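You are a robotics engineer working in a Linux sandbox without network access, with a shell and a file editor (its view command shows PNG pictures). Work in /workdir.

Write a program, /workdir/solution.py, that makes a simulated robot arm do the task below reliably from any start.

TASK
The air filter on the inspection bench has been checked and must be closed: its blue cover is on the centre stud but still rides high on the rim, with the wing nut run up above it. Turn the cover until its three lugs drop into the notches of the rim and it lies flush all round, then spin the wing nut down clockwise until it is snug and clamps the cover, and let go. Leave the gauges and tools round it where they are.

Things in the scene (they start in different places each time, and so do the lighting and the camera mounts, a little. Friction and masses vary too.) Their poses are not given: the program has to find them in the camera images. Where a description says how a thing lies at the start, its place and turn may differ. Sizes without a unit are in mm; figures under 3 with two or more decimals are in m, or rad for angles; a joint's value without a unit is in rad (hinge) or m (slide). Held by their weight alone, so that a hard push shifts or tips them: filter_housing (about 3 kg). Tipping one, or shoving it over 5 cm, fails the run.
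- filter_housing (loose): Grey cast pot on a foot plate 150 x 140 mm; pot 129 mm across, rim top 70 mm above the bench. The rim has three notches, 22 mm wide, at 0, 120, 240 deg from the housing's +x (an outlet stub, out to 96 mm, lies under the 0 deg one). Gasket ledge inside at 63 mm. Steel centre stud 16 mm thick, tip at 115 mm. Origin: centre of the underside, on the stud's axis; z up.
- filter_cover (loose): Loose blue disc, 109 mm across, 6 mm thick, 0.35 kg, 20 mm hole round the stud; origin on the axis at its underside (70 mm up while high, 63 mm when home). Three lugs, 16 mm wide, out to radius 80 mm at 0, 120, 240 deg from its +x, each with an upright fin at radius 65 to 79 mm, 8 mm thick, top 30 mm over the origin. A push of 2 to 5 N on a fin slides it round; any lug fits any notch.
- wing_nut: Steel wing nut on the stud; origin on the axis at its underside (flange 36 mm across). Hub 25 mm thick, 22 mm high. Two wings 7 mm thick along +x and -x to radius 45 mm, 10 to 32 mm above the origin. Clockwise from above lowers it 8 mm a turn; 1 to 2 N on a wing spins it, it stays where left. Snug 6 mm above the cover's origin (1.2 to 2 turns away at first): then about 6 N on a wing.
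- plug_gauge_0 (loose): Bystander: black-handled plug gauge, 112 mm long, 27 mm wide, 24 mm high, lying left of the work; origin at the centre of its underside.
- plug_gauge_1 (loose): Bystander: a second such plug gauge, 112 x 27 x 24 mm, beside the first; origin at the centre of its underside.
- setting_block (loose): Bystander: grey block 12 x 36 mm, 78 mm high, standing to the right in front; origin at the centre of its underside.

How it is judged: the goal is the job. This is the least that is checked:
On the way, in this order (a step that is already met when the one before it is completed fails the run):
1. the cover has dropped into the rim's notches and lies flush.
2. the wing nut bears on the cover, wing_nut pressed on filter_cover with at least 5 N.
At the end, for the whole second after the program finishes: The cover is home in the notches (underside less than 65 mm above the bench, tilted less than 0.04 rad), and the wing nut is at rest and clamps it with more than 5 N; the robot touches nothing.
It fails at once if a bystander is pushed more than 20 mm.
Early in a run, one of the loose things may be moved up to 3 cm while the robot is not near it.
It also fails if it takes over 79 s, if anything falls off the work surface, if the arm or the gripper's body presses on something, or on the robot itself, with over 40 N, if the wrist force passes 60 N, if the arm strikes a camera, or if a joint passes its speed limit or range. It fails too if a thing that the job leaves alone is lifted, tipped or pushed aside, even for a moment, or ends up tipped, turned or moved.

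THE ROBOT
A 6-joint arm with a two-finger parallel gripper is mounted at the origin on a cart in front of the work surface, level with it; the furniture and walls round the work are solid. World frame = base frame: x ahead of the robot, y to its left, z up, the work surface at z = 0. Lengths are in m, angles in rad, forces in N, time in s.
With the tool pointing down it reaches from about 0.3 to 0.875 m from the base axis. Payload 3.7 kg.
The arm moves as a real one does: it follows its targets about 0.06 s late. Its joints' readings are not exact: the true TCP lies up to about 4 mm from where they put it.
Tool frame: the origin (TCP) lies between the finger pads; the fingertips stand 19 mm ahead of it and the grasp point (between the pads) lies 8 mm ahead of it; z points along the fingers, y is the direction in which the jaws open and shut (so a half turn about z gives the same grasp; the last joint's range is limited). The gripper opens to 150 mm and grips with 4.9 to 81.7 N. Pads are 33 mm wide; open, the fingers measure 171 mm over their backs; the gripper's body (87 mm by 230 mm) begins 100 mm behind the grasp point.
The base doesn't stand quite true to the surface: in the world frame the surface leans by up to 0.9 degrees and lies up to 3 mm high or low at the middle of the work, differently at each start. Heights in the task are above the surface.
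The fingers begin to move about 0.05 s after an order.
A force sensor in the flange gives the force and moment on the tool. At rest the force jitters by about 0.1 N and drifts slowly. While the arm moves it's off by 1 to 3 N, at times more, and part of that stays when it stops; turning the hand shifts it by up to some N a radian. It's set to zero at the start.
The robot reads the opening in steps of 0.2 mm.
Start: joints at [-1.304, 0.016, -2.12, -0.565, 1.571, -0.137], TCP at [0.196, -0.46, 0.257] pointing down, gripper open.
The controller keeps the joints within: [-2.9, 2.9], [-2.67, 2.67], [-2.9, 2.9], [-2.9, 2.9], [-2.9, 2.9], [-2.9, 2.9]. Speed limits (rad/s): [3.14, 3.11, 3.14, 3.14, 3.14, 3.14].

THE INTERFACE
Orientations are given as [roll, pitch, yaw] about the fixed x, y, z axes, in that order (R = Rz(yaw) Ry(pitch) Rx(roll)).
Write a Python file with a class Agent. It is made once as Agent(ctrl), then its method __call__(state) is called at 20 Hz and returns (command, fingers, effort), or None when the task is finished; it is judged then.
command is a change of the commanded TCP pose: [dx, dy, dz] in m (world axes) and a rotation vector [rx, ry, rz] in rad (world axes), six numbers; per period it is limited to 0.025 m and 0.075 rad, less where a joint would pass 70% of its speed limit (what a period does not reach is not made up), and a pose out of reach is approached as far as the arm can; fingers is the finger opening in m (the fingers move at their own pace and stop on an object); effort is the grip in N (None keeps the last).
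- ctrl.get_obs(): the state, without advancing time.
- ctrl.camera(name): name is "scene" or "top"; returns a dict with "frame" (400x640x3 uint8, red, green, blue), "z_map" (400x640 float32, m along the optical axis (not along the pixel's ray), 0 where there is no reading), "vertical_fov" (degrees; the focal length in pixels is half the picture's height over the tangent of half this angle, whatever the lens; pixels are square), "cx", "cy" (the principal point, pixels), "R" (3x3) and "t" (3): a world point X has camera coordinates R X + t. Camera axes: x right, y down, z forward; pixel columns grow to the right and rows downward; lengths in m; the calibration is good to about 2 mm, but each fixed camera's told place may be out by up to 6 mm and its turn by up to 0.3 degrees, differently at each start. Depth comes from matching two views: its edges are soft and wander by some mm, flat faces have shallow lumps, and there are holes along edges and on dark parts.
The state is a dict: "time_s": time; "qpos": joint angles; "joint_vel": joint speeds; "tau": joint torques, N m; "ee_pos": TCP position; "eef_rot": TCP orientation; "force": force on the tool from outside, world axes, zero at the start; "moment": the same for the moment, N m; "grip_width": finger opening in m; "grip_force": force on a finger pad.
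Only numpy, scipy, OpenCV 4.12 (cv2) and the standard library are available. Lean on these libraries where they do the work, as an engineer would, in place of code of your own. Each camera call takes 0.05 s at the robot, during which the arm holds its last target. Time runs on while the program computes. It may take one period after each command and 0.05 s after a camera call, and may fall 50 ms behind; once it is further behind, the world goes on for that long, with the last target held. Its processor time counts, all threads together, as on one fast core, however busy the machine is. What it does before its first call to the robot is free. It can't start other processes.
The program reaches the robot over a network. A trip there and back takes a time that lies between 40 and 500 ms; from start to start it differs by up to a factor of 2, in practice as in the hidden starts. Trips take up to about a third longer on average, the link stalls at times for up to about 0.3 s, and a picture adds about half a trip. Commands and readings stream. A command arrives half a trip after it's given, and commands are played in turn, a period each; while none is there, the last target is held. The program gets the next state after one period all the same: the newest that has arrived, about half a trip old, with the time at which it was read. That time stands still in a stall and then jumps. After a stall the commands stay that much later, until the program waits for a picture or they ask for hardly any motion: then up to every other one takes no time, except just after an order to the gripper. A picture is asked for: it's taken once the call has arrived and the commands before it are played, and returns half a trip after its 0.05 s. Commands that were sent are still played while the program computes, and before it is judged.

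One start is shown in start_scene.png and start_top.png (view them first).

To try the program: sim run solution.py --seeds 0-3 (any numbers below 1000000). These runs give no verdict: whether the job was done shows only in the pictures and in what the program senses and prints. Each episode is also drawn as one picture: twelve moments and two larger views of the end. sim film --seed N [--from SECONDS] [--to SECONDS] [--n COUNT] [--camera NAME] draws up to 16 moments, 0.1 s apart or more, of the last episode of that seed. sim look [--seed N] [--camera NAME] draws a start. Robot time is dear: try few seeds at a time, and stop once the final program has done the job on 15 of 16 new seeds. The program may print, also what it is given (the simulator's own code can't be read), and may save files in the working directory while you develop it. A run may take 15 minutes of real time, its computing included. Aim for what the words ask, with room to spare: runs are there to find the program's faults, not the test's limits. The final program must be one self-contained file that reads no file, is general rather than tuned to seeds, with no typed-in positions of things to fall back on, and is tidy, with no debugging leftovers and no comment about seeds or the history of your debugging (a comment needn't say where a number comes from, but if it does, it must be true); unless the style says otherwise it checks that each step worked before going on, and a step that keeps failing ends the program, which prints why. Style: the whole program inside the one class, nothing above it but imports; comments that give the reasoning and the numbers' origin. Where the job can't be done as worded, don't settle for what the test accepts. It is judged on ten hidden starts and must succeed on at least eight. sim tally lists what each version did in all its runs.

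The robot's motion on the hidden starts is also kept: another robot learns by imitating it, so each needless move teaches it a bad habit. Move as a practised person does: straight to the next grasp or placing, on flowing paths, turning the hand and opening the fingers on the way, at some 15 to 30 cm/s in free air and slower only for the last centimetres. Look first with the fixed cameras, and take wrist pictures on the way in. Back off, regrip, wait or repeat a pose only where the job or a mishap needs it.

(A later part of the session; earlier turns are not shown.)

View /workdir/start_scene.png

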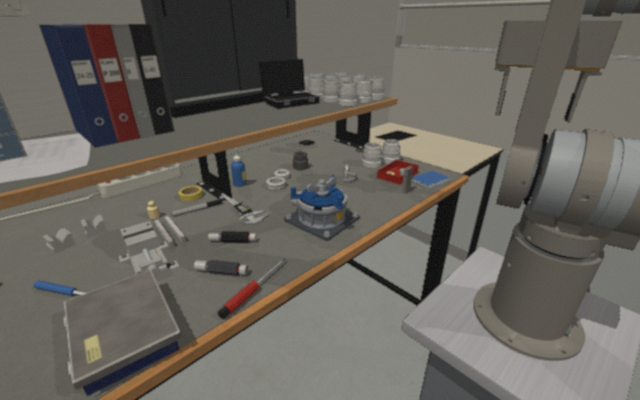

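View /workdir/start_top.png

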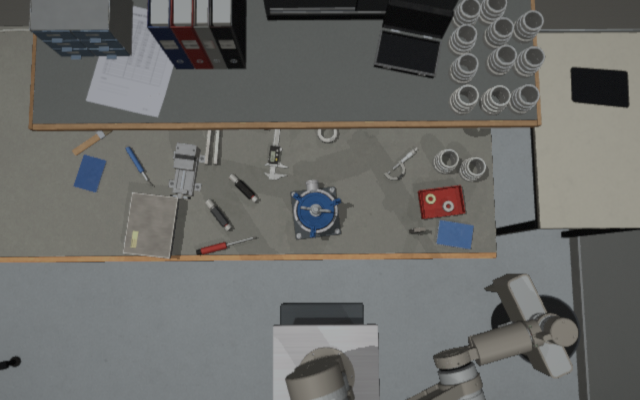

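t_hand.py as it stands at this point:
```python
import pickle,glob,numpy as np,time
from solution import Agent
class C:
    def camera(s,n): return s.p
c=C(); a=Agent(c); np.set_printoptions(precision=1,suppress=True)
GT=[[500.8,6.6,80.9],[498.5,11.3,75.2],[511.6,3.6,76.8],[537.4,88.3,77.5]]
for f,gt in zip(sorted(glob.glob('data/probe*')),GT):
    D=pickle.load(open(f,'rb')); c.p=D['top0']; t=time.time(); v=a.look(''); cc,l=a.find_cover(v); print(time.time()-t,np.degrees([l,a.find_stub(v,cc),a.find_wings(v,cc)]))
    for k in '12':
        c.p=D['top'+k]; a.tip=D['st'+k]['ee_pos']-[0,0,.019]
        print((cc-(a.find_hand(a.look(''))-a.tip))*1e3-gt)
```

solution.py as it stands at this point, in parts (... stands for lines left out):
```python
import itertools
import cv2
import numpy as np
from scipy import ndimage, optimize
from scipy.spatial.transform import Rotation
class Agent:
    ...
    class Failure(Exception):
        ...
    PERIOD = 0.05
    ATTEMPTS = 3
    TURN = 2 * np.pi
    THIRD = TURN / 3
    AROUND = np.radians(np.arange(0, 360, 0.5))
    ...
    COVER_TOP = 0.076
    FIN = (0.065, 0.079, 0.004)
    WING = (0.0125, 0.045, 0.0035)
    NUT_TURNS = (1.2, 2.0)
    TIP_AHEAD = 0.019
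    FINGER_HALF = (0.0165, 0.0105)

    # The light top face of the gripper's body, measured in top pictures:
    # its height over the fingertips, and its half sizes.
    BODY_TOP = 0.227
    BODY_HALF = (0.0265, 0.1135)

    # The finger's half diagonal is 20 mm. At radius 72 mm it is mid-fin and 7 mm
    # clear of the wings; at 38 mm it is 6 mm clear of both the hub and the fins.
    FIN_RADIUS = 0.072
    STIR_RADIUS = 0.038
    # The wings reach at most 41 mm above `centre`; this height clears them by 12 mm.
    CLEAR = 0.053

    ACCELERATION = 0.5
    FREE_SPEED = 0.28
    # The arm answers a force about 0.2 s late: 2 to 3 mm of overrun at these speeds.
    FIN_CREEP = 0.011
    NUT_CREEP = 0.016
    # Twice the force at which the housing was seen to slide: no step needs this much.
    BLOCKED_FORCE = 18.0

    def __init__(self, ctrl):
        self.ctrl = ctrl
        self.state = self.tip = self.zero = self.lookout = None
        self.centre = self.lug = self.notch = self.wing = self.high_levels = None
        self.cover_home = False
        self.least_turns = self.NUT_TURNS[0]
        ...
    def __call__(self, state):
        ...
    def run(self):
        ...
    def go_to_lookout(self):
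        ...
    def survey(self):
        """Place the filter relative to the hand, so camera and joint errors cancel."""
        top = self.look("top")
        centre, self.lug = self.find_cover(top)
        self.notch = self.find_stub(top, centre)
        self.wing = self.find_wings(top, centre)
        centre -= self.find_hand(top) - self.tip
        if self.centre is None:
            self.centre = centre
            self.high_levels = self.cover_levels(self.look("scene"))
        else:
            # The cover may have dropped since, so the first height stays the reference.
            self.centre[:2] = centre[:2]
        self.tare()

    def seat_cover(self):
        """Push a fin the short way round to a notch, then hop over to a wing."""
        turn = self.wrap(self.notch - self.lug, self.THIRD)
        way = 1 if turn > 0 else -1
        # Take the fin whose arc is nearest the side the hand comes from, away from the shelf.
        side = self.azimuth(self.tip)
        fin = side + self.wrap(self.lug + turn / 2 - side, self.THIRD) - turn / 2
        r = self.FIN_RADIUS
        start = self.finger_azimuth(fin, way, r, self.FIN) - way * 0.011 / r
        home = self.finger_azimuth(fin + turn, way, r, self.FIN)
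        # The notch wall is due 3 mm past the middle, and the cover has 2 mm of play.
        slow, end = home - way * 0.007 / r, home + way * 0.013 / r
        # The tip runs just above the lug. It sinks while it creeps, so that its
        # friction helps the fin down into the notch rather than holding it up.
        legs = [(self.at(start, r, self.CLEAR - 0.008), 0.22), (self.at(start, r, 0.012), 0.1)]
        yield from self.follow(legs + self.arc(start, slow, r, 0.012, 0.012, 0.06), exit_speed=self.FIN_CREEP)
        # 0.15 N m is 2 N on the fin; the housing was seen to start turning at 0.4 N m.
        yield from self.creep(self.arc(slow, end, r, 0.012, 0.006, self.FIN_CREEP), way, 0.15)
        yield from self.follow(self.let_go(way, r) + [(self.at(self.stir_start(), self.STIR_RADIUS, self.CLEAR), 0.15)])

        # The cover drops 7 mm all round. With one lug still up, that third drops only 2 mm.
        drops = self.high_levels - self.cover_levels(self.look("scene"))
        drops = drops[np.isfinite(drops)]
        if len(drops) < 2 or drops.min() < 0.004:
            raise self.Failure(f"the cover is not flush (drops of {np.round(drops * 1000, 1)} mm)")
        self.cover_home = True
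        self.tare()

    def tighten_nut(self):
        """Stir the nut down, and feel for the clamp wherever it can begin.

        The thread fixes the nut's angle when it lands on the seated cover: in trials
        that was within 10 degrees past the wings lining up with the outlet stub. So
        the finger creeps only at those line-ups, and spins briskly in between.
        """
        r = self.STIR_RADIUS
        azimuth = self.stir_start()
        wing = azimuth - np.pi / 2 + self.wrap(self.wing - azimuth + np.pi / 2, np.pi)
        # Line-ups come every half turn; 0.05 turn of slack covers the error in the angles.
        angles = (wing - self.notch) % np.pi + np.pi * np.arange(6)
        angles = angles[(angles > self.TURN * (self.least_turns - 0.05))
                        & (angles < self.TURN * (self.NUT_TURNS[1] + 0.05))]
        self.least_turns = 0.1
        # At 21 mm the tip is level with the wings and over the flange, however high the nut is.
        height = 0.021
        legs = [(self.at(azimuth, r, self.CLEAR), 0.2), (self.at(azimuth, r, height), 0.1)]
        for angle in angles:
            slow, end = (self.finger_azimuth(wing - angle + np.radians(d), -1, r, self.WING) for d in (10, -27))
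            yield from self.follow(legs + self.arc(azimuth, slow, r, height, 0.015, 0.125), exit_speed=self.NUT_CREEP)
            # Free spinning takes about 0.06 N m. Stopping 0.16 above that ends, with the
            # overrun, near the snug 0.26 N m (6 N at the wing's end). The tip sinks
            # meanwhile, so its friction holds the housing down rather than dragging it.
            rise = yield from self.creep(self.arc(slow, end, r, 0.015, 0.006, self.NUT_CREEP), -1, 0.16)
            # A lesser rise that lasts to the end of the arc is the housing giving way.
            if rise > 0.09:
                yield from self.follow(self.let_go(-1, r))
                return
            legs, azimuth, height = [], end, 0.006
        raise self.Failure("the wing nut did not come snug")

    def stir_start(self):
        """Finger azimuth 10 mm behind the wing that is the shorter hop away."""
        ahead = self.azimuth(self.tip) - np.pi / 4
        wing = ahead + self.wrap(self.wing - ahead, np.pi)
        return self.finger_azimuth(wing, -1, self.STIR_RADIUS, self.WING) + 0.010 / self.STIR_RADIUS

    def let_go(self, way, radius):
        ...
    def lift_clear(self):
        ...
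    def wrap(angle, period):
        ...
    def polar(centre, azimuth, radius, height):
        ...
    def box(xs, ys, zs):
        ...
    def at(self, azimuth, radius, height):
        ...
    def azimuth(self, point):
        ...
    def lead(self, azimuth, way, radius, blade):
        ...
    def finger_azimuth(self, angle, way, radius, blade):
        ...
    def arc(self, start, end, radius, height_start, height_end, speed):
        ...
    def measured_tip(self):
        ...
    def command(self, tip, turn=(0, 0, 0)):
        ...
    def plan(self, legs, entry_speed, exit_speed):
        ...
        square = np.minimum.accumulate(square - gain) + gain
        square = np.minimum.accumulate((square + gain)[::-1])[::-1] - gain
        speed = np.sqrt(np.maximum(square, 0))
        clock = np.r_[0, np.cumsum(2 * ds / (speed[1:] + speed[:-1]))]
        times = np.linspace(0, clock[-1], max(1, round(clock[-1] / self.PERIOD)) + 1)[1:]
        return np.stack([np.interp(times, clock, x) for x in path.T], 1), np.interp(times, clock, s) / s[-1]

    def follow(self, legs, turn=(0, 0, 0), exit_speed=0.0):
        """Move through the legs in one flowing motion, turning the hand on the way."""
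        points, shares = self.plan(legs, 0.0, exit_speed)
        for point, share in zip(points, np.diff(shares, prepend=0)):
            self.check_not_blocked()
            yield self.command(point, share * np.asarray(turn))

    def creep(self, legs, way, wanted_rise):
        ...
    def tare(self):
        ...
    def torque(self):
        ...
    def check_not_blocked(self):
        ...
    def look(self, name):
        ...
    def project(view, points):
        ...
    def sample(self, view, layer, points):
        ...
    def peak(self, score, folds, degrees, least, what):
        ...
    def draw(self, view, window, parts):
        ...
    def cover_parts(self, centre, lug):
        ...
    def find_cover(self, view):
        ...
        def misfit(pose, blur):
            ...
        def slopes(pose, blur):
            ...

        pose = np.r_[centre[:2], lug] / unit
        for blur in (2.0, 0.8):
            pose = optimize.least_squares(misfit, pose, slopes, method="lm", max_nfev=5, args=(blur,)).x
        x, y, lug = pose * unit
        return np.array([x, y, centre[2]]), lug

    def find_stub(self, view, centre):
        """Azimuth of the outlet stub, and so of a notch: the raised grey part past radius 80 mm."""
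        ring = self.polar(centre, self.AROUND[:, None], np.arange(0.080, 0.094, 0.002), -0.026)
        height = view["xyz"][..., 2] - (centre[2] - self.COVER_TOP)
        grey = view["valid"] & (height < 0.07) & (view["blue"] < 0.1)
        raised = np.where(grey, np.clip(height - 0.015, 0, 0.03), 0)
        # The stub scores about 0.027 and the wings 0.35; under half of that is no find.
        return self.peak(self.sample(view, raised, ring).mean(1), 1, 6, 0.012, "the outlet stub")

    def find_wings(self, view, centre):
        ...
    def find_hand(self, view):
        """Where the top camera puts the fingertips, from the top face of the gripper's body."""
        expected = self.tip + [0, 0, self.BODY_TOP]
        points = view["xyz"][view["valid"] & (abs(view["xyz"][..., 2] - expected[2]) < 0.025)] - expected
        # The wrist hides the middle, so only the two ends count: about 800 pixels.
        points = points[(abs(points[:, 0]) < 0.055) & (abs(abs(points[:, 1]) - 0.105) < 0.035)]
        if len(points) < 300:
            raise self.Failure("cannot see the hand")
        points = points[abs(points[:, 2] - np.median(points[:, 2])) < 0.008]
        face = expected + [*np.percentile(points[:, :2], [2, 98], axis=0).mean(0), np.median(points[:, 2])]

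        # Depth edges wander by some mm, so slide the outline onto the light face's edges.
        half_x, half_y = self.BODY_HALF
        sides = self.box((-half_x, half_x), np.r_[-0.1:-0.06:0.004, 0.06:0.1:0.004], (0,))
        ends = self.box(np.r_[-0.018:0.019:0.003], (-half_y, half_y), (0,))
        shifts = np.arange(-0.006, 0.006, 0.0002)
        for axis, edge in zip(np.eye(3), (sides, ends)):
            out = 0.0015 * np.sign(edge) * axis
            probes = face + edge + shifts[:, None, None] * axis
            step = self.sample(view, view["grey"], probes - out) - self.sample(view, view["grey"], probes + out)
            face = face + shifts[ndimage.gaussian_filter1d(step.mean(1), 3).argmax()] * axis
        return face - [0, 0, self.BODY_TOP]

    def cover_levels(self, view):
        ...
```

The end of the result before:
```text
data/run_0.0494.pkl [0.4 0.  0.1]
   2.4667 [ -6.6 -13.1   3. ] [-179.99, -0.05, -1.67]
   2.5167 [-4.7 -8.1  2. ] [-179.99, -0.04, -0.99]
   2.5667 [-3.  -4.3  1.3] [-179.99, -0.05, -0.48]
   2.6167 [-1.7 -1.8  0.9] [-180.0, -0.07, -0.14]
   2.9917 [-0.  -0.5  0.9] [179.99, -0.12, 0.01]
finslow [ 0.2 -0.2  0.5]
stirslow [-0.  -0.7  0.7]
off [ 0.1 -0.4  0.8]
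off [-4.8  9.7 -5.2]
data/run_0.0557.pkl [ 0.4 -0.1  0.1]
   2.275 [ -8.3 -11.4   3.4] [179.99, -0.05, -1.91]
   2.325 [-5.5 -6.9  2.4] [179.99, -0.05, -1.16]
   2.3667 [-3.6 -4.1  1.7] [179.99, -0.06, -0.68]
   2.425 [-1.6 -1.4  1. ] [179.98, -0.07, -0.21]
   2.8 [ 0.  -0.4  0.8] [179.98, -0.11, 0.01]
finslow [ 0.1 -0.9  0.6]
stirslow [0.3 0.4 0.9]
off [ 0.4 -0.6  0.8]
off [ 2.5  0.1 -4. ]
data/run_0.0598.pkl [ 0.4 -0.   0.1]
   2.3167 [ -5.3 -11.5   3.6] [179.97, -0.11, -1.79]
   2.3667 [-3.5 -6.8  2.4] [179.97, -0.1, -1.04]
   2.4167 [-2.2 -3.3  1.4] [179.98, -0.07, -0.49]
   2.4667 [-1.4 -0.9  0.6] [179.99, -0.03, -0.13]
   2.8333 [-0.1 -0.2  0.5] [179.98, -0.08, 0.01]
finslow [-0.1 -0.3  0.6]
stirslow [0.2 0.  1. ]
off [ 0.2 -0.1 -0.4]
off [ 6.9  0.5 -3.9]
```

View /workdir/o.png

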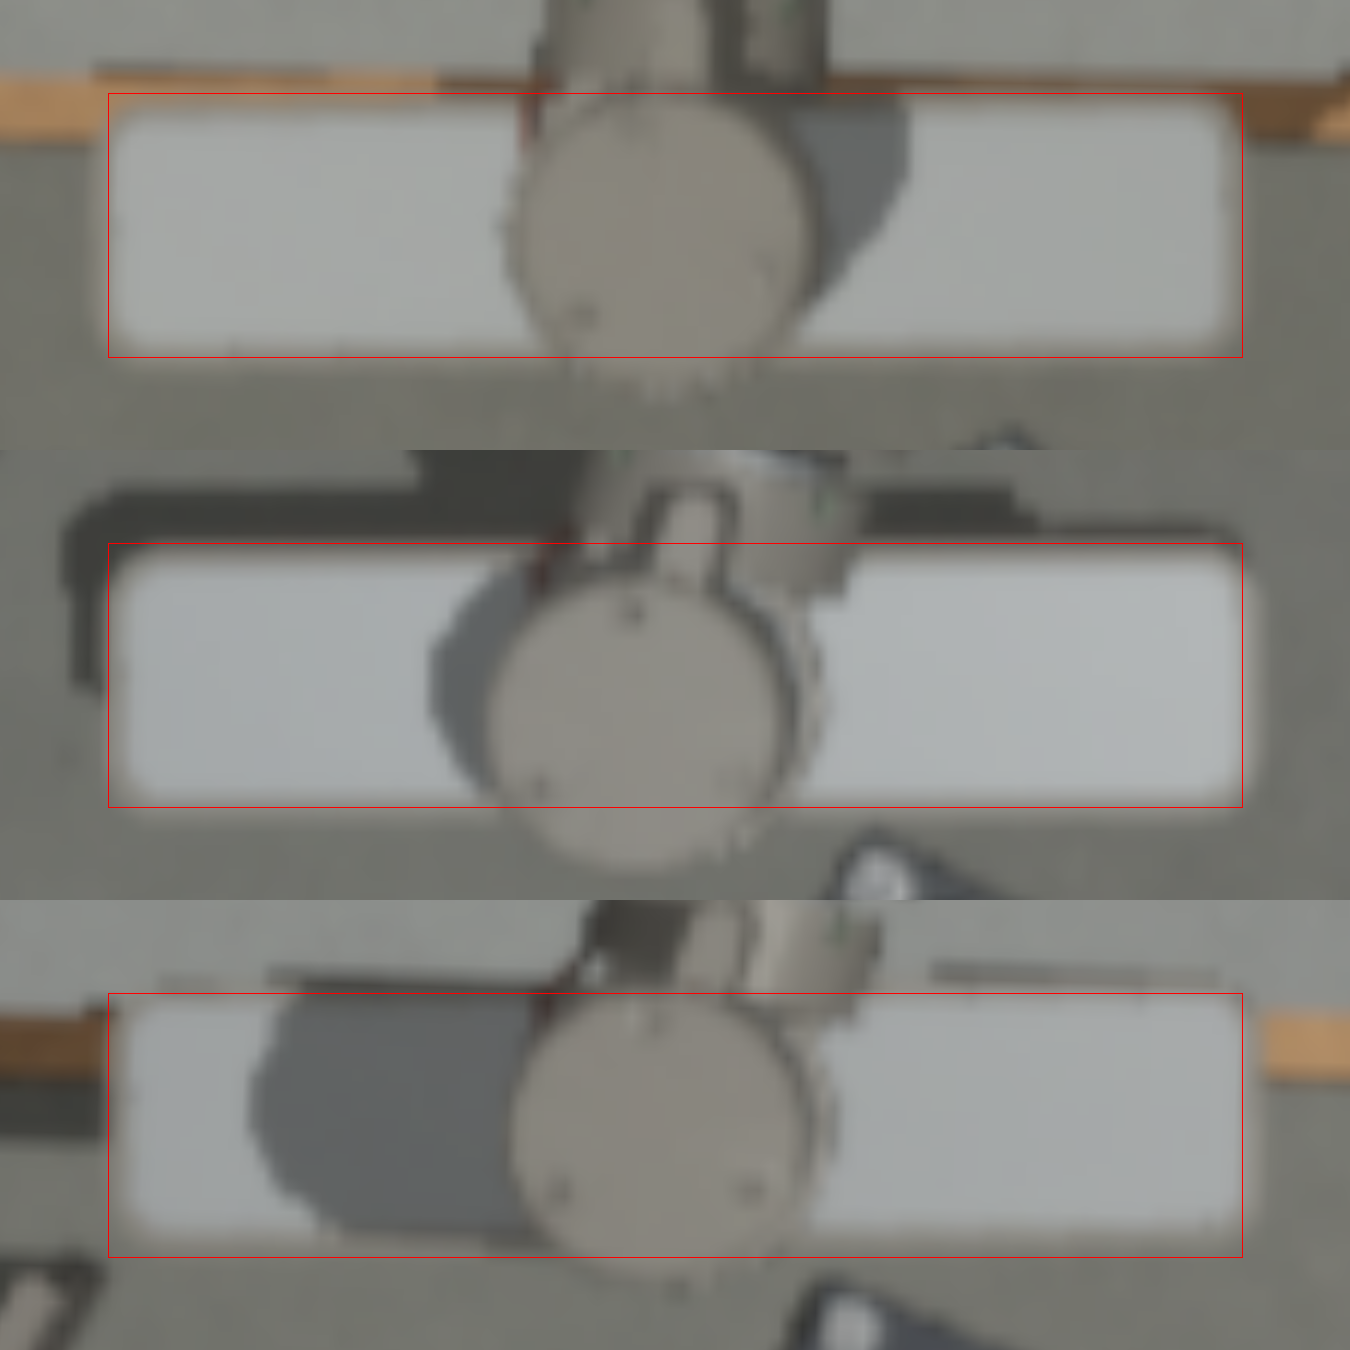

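```bash
cd /workdir; cat > t4.py <<'E'
import pickle,glob,numpy as np,cv2
from scipy import ndimage
from solution import Agent
class C:
    def camera(s,n): return s.p
c=C(); a=Agent(c); np.set_printoptions(precision=1,suppress=True); ims=[]
GT=np.array([[500.8,6.6,80.9],[498.5,11.3,75.2],[511.6,3.6,76.8],[537.4,88.3,77.5]]); S=[]
for f,gt in zip(sorted(glob.glob('data/probe*')),GT):
    D=pickle.load(open(f,'rb'))
    for k in '12': S.append((D['top0'],D['top'+k],D['st'+k]['ee_pos']-[0,0,.019],gt))
for k,gt in(('0.0598',GT[2]),('0.0494',GT[3])):
    D=pickle.load(open(f'data/run_{k}.pkl','rb')); S.append((D['pics'][1][1],D['pics'][1][1],D['pics'][1][2],gt))
for p0,p,tip,gt in S:
    c.p=p0; cc,_=a.find_cover(a.look('')); c.p=p; v=a.look(''); a.tip=tip; out=[]
    a.BODY_HALF=(.0265,.1135); h=a.find_hand(v); out.append((cc-h+tip)*1e3-gt)
    P=h+a.box((-.015,0,.015),(-.1,-.09,-.08,.08,.09,.1),(.227,)); b=np.median(a.sample(v,v['blue'],P))
    v['grey']=np.clip(v['blue'],b-.05,b)
    for bh in((.0245,.111),(.0255,.112)):
        a.BODY_HALF=bh; out.append((cc-a.find_hand(v)+tip)*1e3-gt)
    print(*out,round(b,3))
    g=np.arange(-.135,.135,.0003); X,Y=np.meshgrid(g,g[320:580]); W=a.find_hand(v)+np.stack([Y,X,0*X+.227],-1)
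    im=cv2.cvtColor(np.clip((a.sample(v,v['blue'],W)-b+.08)*2550,0,255).astype('u1'),8); cv2.rectangle(im,(450-373,130-85),(450+373,130+85),(0,0,255)); ims.append(im)
cv2.imwrite('o.png',np.hstack([np.vstack(ims[0::2]),np.vstack(ims[1::2])]))
E
python t4.py
```

View /workdir/o.png

```text
[-1.6 -3.4 -0.4] [-1.   0.2 -0.4] [-0.8  0.4 -0.4] 0.011
[-2.1 -2.1  1.1] [-2.1 -0.5  1.1] [-1.3 -0.7  1.1] 0.011
[-1.3  0.5 -0. ] [-2.7 -0.9 -0. ] [-3.3 -0.7 -0. ] 0.015
[-2.1 -3.   1.9] [-2.7 -1.2  1.9] [-2.5 -1.2  1.9] 0.015
[-0.3  0.2 -0.7] [-0.7  1.2 -0.7] [-3.1  1.6 -0.7] 0.012
[ 0.  -0.2  0. ] [-0.8  1.6  0. ] [0.4 1.4 0. ] 0.011
[-0.6  2.  -1.6] [-0.6  1.4 -1.6] [ 1.2  1.6 -1.6] 0.002
[-0.8 -0.1 -1.7] [-1.4  1.5 -1.7] [-0.4  1.5 -1.7] 0.003
[-2.   3.5 -0.5] [ 0.   1.5 -0.5] [-1.6  1.5 -0.5] 0.011
[ 0.1  0.4 -2.7] [-0.9  2.  -2.7] [-0.9  1.6 -2.7] 0.002
```

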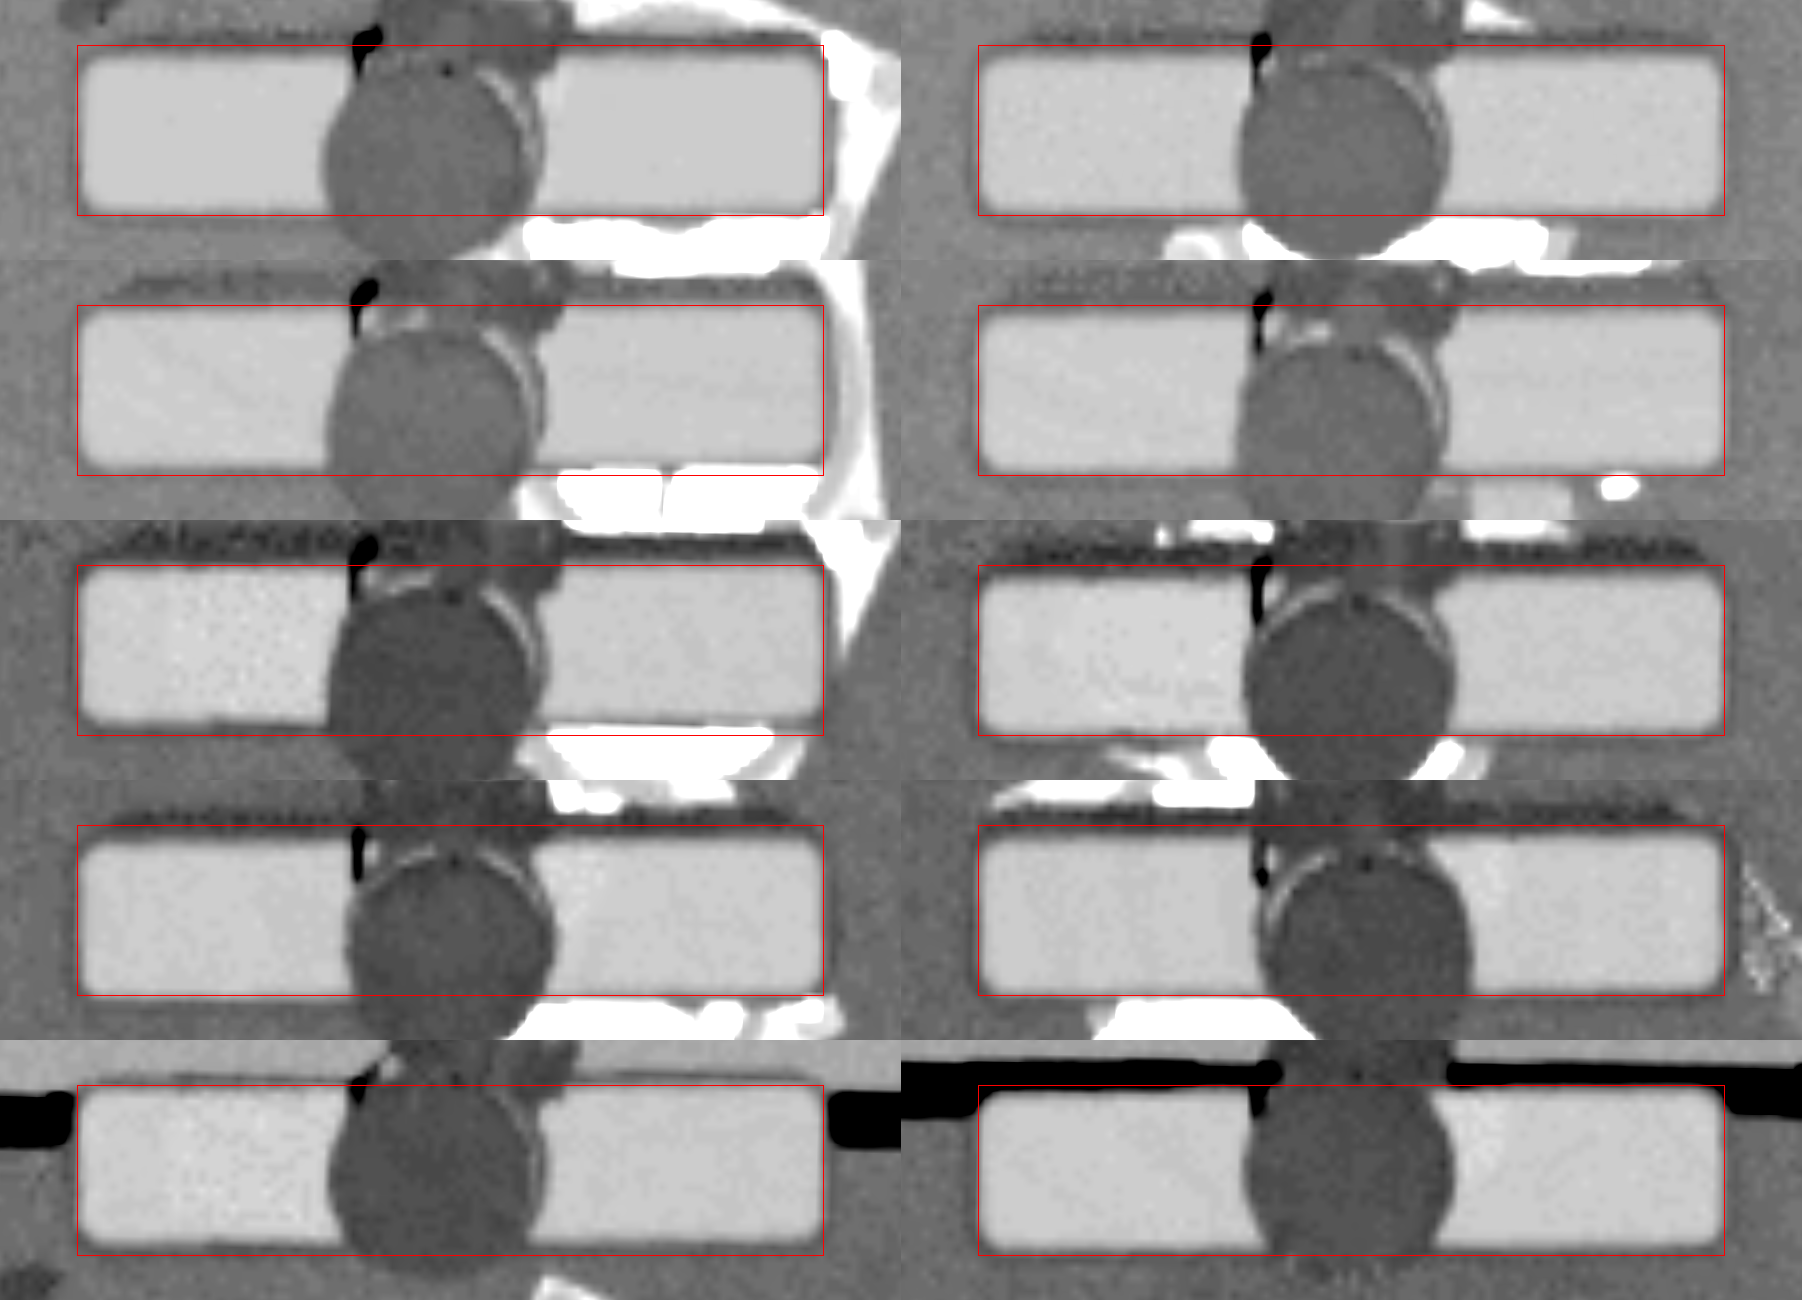

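```bash
cd /workdir; python - <<'E'
s=open('solution.py').read()
def rep(a,b):
    global s
    assert s.count(a)==1,a
    s=s.replace(a,b)
rep('''    # The light top face of the gripper's body, measured in top pictures:
    # its height over the fingertips, and its half sizes.
    BODY_TOP = 0.227
    BODY_HALF = (0.0265, 0.1135)
''','''    # Measured in top pictures: the bluish plate on top of the gripper's body (height
    # over the fingertips, half sizes) and the foot plate's screws (x + iy on the housing).
    BODY_TOP = 0.227
    BODY_HALF = (0.0238, 0.111)
    SCREWS = np.array([64 + 59j, 64 - 59j, -64 + 59j, -64 - 59j]) / 1000
''')
rep('''    # Twice the force at which the housing was seen to slide: no step needs this much.
    BLOCKED_FORCE = 18.0
''','''    # Snugging was seen to take up to 16 N; this is well over that, and far under the 60 N limit.
    BLOCKED_FORCE = 25.0
''')
rep("self.notch = self.find_stub(top, centre)","self.notch = self.find_notch(top, centre)")
rep("home - way * 0.007 / r, home + way * 0.013 / r","home - way * 0.008 / r, home + way * 0.013 / r")
a=s.index("        # Line-ups come every half turn"); b=s.index("    def stir_start")
s=s[:a]+'''        # Line-ups come every half turn; 0.05 turn of slack covers the error in the angles.
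        # A wing just past one may be clamping already, so that one counts as no turn away.
        angles = np.maximum(self.wrap(wing - self.notch - np.pi / 4, np.pi) + np.pi / 4 + np.pi * np.arange(6), 0)
        angles = angles[(angles > self.TURN * (self.least_turns - 0.05))
                        & (angles < self.TURN * (self.NUT_TURNS[1] + 0.05))]
        # The tip goes level with the wings and over the flange, and follows the nut down.
        height = 0.015 + 0.005 * self.least_turns
        legs = [(self.at(azimuth, r, self.CLEAR), 0.2), (self.at(azimuth, r, height), 0.1)]
        self.least_turns = 0.0  # a later attempt cannot know how far the nut has come
        for angle in angles:
            slow, end = (self.finger_azimuth(wing - angle + np.radians(d), -1, r, self.WING) for d in (10, -37))
            legs += self.arc(azimuth, slow, r, height, 0.015, 0.125)
            yield from self.follow(legs, exit_speed=self.NUT_CREEP, max_torque=0.25)
            # Free spinning takes about 0.06 N m. Stopping 0.17 above that ends, with the
            # overrun, near the snug 0.27 N m (6 N at the wing's end). The tip sinks
            # meanwhile, so its friction holds the housing down rather than dragging it.
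            rise = yield from self.creep(self.arc(slow, end, r, 0.015, 0.005, self.NUT_CREEP), -1, 0.17, patience=0.75)
            # A lesser rise that lasts to the end of the arc is the housing giving way.
            if rise > 0.11:
                yield from self.follow(self.let_go(-1, r))
                return
            azimuth = end + self.wrap(self.azimuth(self.tip) - end, self.TURN)
            legs, height = [], self.tip[2] - self.centre[2]
        raise self.Failure("the wing nut did not come snug")

'''+s[b:]
a=s.index("    def follow("); b=s.index("    def tare")
s=s[:a]+'''    def follow(self, legs, turn=(0, 0, 0), exit_speed=0.0, max_torque=None):
        """Move through the legs in one flowing motion, turning the hand on the way."""
        points, shares = self.plan(legs, 0.0, exit_speed)
        torques = [0.0] * 3
        for point, share in zip(points, np.diff(shares, prepend=0)):
            self.check_not_blocked()
            if max_torque:
                torques.append(self.torque())
                if abs(np.mean(torques[-4:])) > max_torque:
                    raise self.Failure("the work turned stiff too early")
            yield self.command(point, share * np.asarray(turn))

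    def creep(self, legs, way, wanted_rise, patience=1.0):
        """Push slowly until the torque has risen so much; returns the rise at the end.

        The sensor is off by 1 to 3 N after a move, so the rise is counted from the
        torque of the first half second, while the part still runs freely. Beyond the
        share `patience` of the way, the push goes on only if the rise has begun.
        """
        speed = legs[0][1]
        torques, rise = [], 0.0
        for count, (point, share) in enumerate(zip(*self.plan(legs, speed, speed))):
            # A stalled link delays both commands and readings: do not run further
            # ahead of the arm than the usual 0.25 s, plus 2 mm for its give.
            for _ in range(12):
                self.check_not_blocked()
                torques.append(way * self.torque())
                if len(torques) > 8:
                    rise = np.mean(torques[-2:]) - np.median(torques[:10])
                if rise > wanted_rise or (share > patience and rise < wanted_rise / 3):
                    return rise
                lag = np.linalg.norm(self.tip - self.measured_tip() - self.zero["sag"])
                if count < 5 or lag < 0.25 * speed + 0.002:
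                    break
                yield self.command(self.tip)
            yield self.command(point)
        return rise

'''+s[b:]
rep('''    def find_stub(self, view, centre):
        """Azimuth of the outlet stub, and so of a notch: the raised grey part past radius 80 mm."""
''','''    def find_notch(self, view, centre):
        """Azimuth of the notch over the outlet stub, the raised grey part past radius 80 mm."""
''')
rep('''        return self.peak(self.sample(view, raised, ring).mean(1), 1, 6, 0.012, "the outlet stub")
''','''        stub = self.peak(self.sample(view, raised, ring).mean(1), 1, 6, 0.012, "the outlet stub")
        # Depth gives that to about 3 degrees; the four bright screw heads sharpen it.
        light = np.log(view["grey"] + 10)
        spots = cv2.GaussianBlur(light, (0, 0), 1.2) - cv2.GaussianBlur(light, (0, 0), 3)
        angles = stub + np.radians(np.arange(-7, 7, 0.25))
        screws = self.polar(centre, angles[:, None] + np.angle(self.SCREWS), abs(self.SCREWS), -0.063)
        return angles[self.sample(view, spots, screws).mean(1).argmax()]
''')
rep('''        # Depth edges wander by some mm, so slide the outline onto the light face's edges.
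''','''        # Depth edges wander by some mm, so slide the outline onto the plate's edges in
        # colour. It is 0.05 bluer than its bevel in any light, unlike its brightness.
        plate = np.median(self.sample(view, view["blue"], face + self.box((-0.01, 0, 0.01), (-0.09, 0.09), (0,))))
        tint = np.clip(view["blue"], plate - 0.05, plate)
''')
rep("It is 0.05 bluer than its bevel in any light, unlike its brightness.","It is about 0.05 bluer than its bevel, in shadow as in light.")
rep('''self.sample(view, view["grey"], probes - out) - self.sample(view, view["grey"], probes + out)''','''self.sample(view, tint, probes - out) - self.sample(view, tint, probes + out)''')
open('solution.py','w').write(s)
w=open('wrap.txt').read().replace("def creep(s,legs,way,w):","def creep(s,legs,way,w,**k):").replace("creep(legs,way,w)","creep(legs,way,w,**k)").replace("r<.09","r<.11")
open('wrap.txt','w').write(w)
E
sed -i 's/find_stub/find_notch/' t_hand.py; python t_hand.py; cat solution.py wrap.txt > dev.py && sim run dev.py --seeds 3-8 | tee out.txt; python pl.py $(grep key out.txt | awk '{print $2}')
```

View /workdir/o.png

View /workdir/o2.png

```text
0.050925493240356445 [  8.3 335.5 101. ]
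[-1.2  0.2 -0.4]
[-2.3 -0.5  1.1]
0.047673702239990234 [ 35.7   4.8 167. ]
[-2.3 -0.9 -0. ]
[-2.7 -1.2  1.9]
0.03035116195678711 [118.7 336.2  82. ]
[-0.5  1.2 -0.7]
[-1.   1.6  0. ]
0.03647947311401367 [78.1 25.2 57.5]
[-0.8  1.4 -1.6]
[-1.6  1.5 -1.7]
seed 3: ran (14.49 s)
  peaks (forces smoothed over 0.04 s; joint_speed as a share of its limit): {'wrist_N': 11.6, 'joint_speed': 0.26}
  printed:
    cover [497.5   7.   73.5] 35.7
    cover [497.7   6.9  71.8] 35.8
    centre [496.7  10.5  71.5] turn,notch,wing [-31.   4. 167.]
    fin rise 0.23 left 9.4 mm
    drops [4.4 8.6 7.6]
    stir rise 0.17 left 6.8 mm
    Done: the cover is home and the wing nut is snug.
    key 0.0491
seed 4: ran (14.54 s)
  peaks (forces smoothed over 0.04 s; joint_speed as a share of its limit): {'wrist_N': 11.45, 'joint_speed': 0.25}
  printed:
    cover [494.    9.6  71. ] 8.3
    cover [494.1   9.6  70.3] 8.0
    centre [499.2   6.7  79.4] turn,notch,wing [-32. 336. 101.]
    fin rise 0.19 left 7.3 mm
    drops [9.1 8.1 6.3]
    stir rise 0.18 left 10.9 mm
    Done: the cover is home and the wing nut is snug.
    key 0.0513
seed 5: ran (16.6 s)
  peaks (forces smoothed over 0.04 s; joint_speed as a share of its limit): {'wrist_N': 19.18, 'joint_speed': 0.3}
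  printed:
    cover [461.3 123.6  63.1] 8.7
    cover [461.3 123.6  62.8] 8.8
    centre [462.2 122.   72.1] turn,notch,wing [-22. 347. 154.]
    fin rise 0.17 left 8.4 mm
    drops [5.6 6.8 6.3]
    stir rise 0.00 left 5.8 mm
    stir rise 0.18 left 9.5 mm
    Done: the cover is home and the wing nut is snug.
    key 0.0510
seed 6: ran (15.3 s)
  peaks (forces smoothed over 0.04 s; joint_speed as a share of its limit): {'wrist_N': 10.42, 'joint_speed': 0.24}
  printed:
    cover [447.4 -46.4  84.9] 38.6
    cover [447.5 -46.3  86.5] 38.6
    centre [445.8 -44.1  81.5] turn,notch,wing [-46. 352. 170.]
    fin rise 0.20 left 9.4 mm
    drops [7.7 7.3 8.1]
    stir rise 0.16 left 0.0 mm
    Done: the cover is home and the wing nut is snug.
    key 0.0225
seed 7: ran (20.37 s)
  peaks (forces smoothed over 0.04 s; joint_speed as a share of its limit): {'wrist_N': 23.53, 'joint_speed': 0.23}
  printed:
    cover [543.4 -64.6  85.3] 43.4
    cover [543.7 -64.8  84. ] 43.7
    centre [542.3 -66.2  78.9] turn,notch,wing [-50. 353.  90.]
    fin rise 0.16 left 1.6 mm
    drops [nan 6.7 8.2]
    Attempt 1 of 3 failed: the finger ran into something.
    cover [537.6 -52.5  78.6] 112.9
    stir rise 0.02 left 5.8 mm
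    stir rise 0.02 left 5.8 mm
    stir rise 0.17 left 10.2 mm
    Done: the cover is home and the wing nut is snug.
    key 0.0280
seed 8: ran (17.57 s)
  peaks (forces smoothed over 0.04 s; joint_speed as a share of its limit): {'wrist_N': 8.11, 'joint_speed': 0.27}
  printed:
    cover [496.5  70.   76.3] 65.6
    cover [496.4  70.1  77.2] 65.7
    centre [496.5  71.2  74.2] turn,notch,wing [-49.  16. 168.]
    fin rise 0.15 left 8.9 mm
    drops [7.3 6.9 6. ]
    stir rise 0.01 left 8.4 mm
    stir rise 0.18 left 8.4 mm
    Done: the cover is home and the wing nut is snug.
    key 0.0475
seed 3 drawn, picture: /workdir/pics/film_22_3.png
seed 4 drawn, picture: /workdir/pics/film_22_4.png
seed 5 drawn, picture: /workdir/pics/film_22_5.png
seed 6 drawn, picture: /workdir/pics/film_22_6.png
seed 7 drawn, picture: /workdir/pics/film_22_7.png
seed 8 drawn, picture: /workdir/pics/film_22_8.png
6 run
0.0491 final rel -12 tq 0.256 F [-3.7  8.9  8. ] az 17
0.0513 final rel -15 tq 0.250 F [-0.3 10.7  5.3] az 356
0.0510 final rel -12 tq 0.242 F [ -2.  -14.4  13.5] az 186
0.0225 final rel -29 tq 0.198 F [-0.9  7.9  6.8] az 359
0.0280 final rel -6 tq 0.243 F [ -0.8 -15.   12.7] az 194
0.0475 final rel -14 tq 0.276 F [ 3.8 -6.4  4.2] az 205
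```

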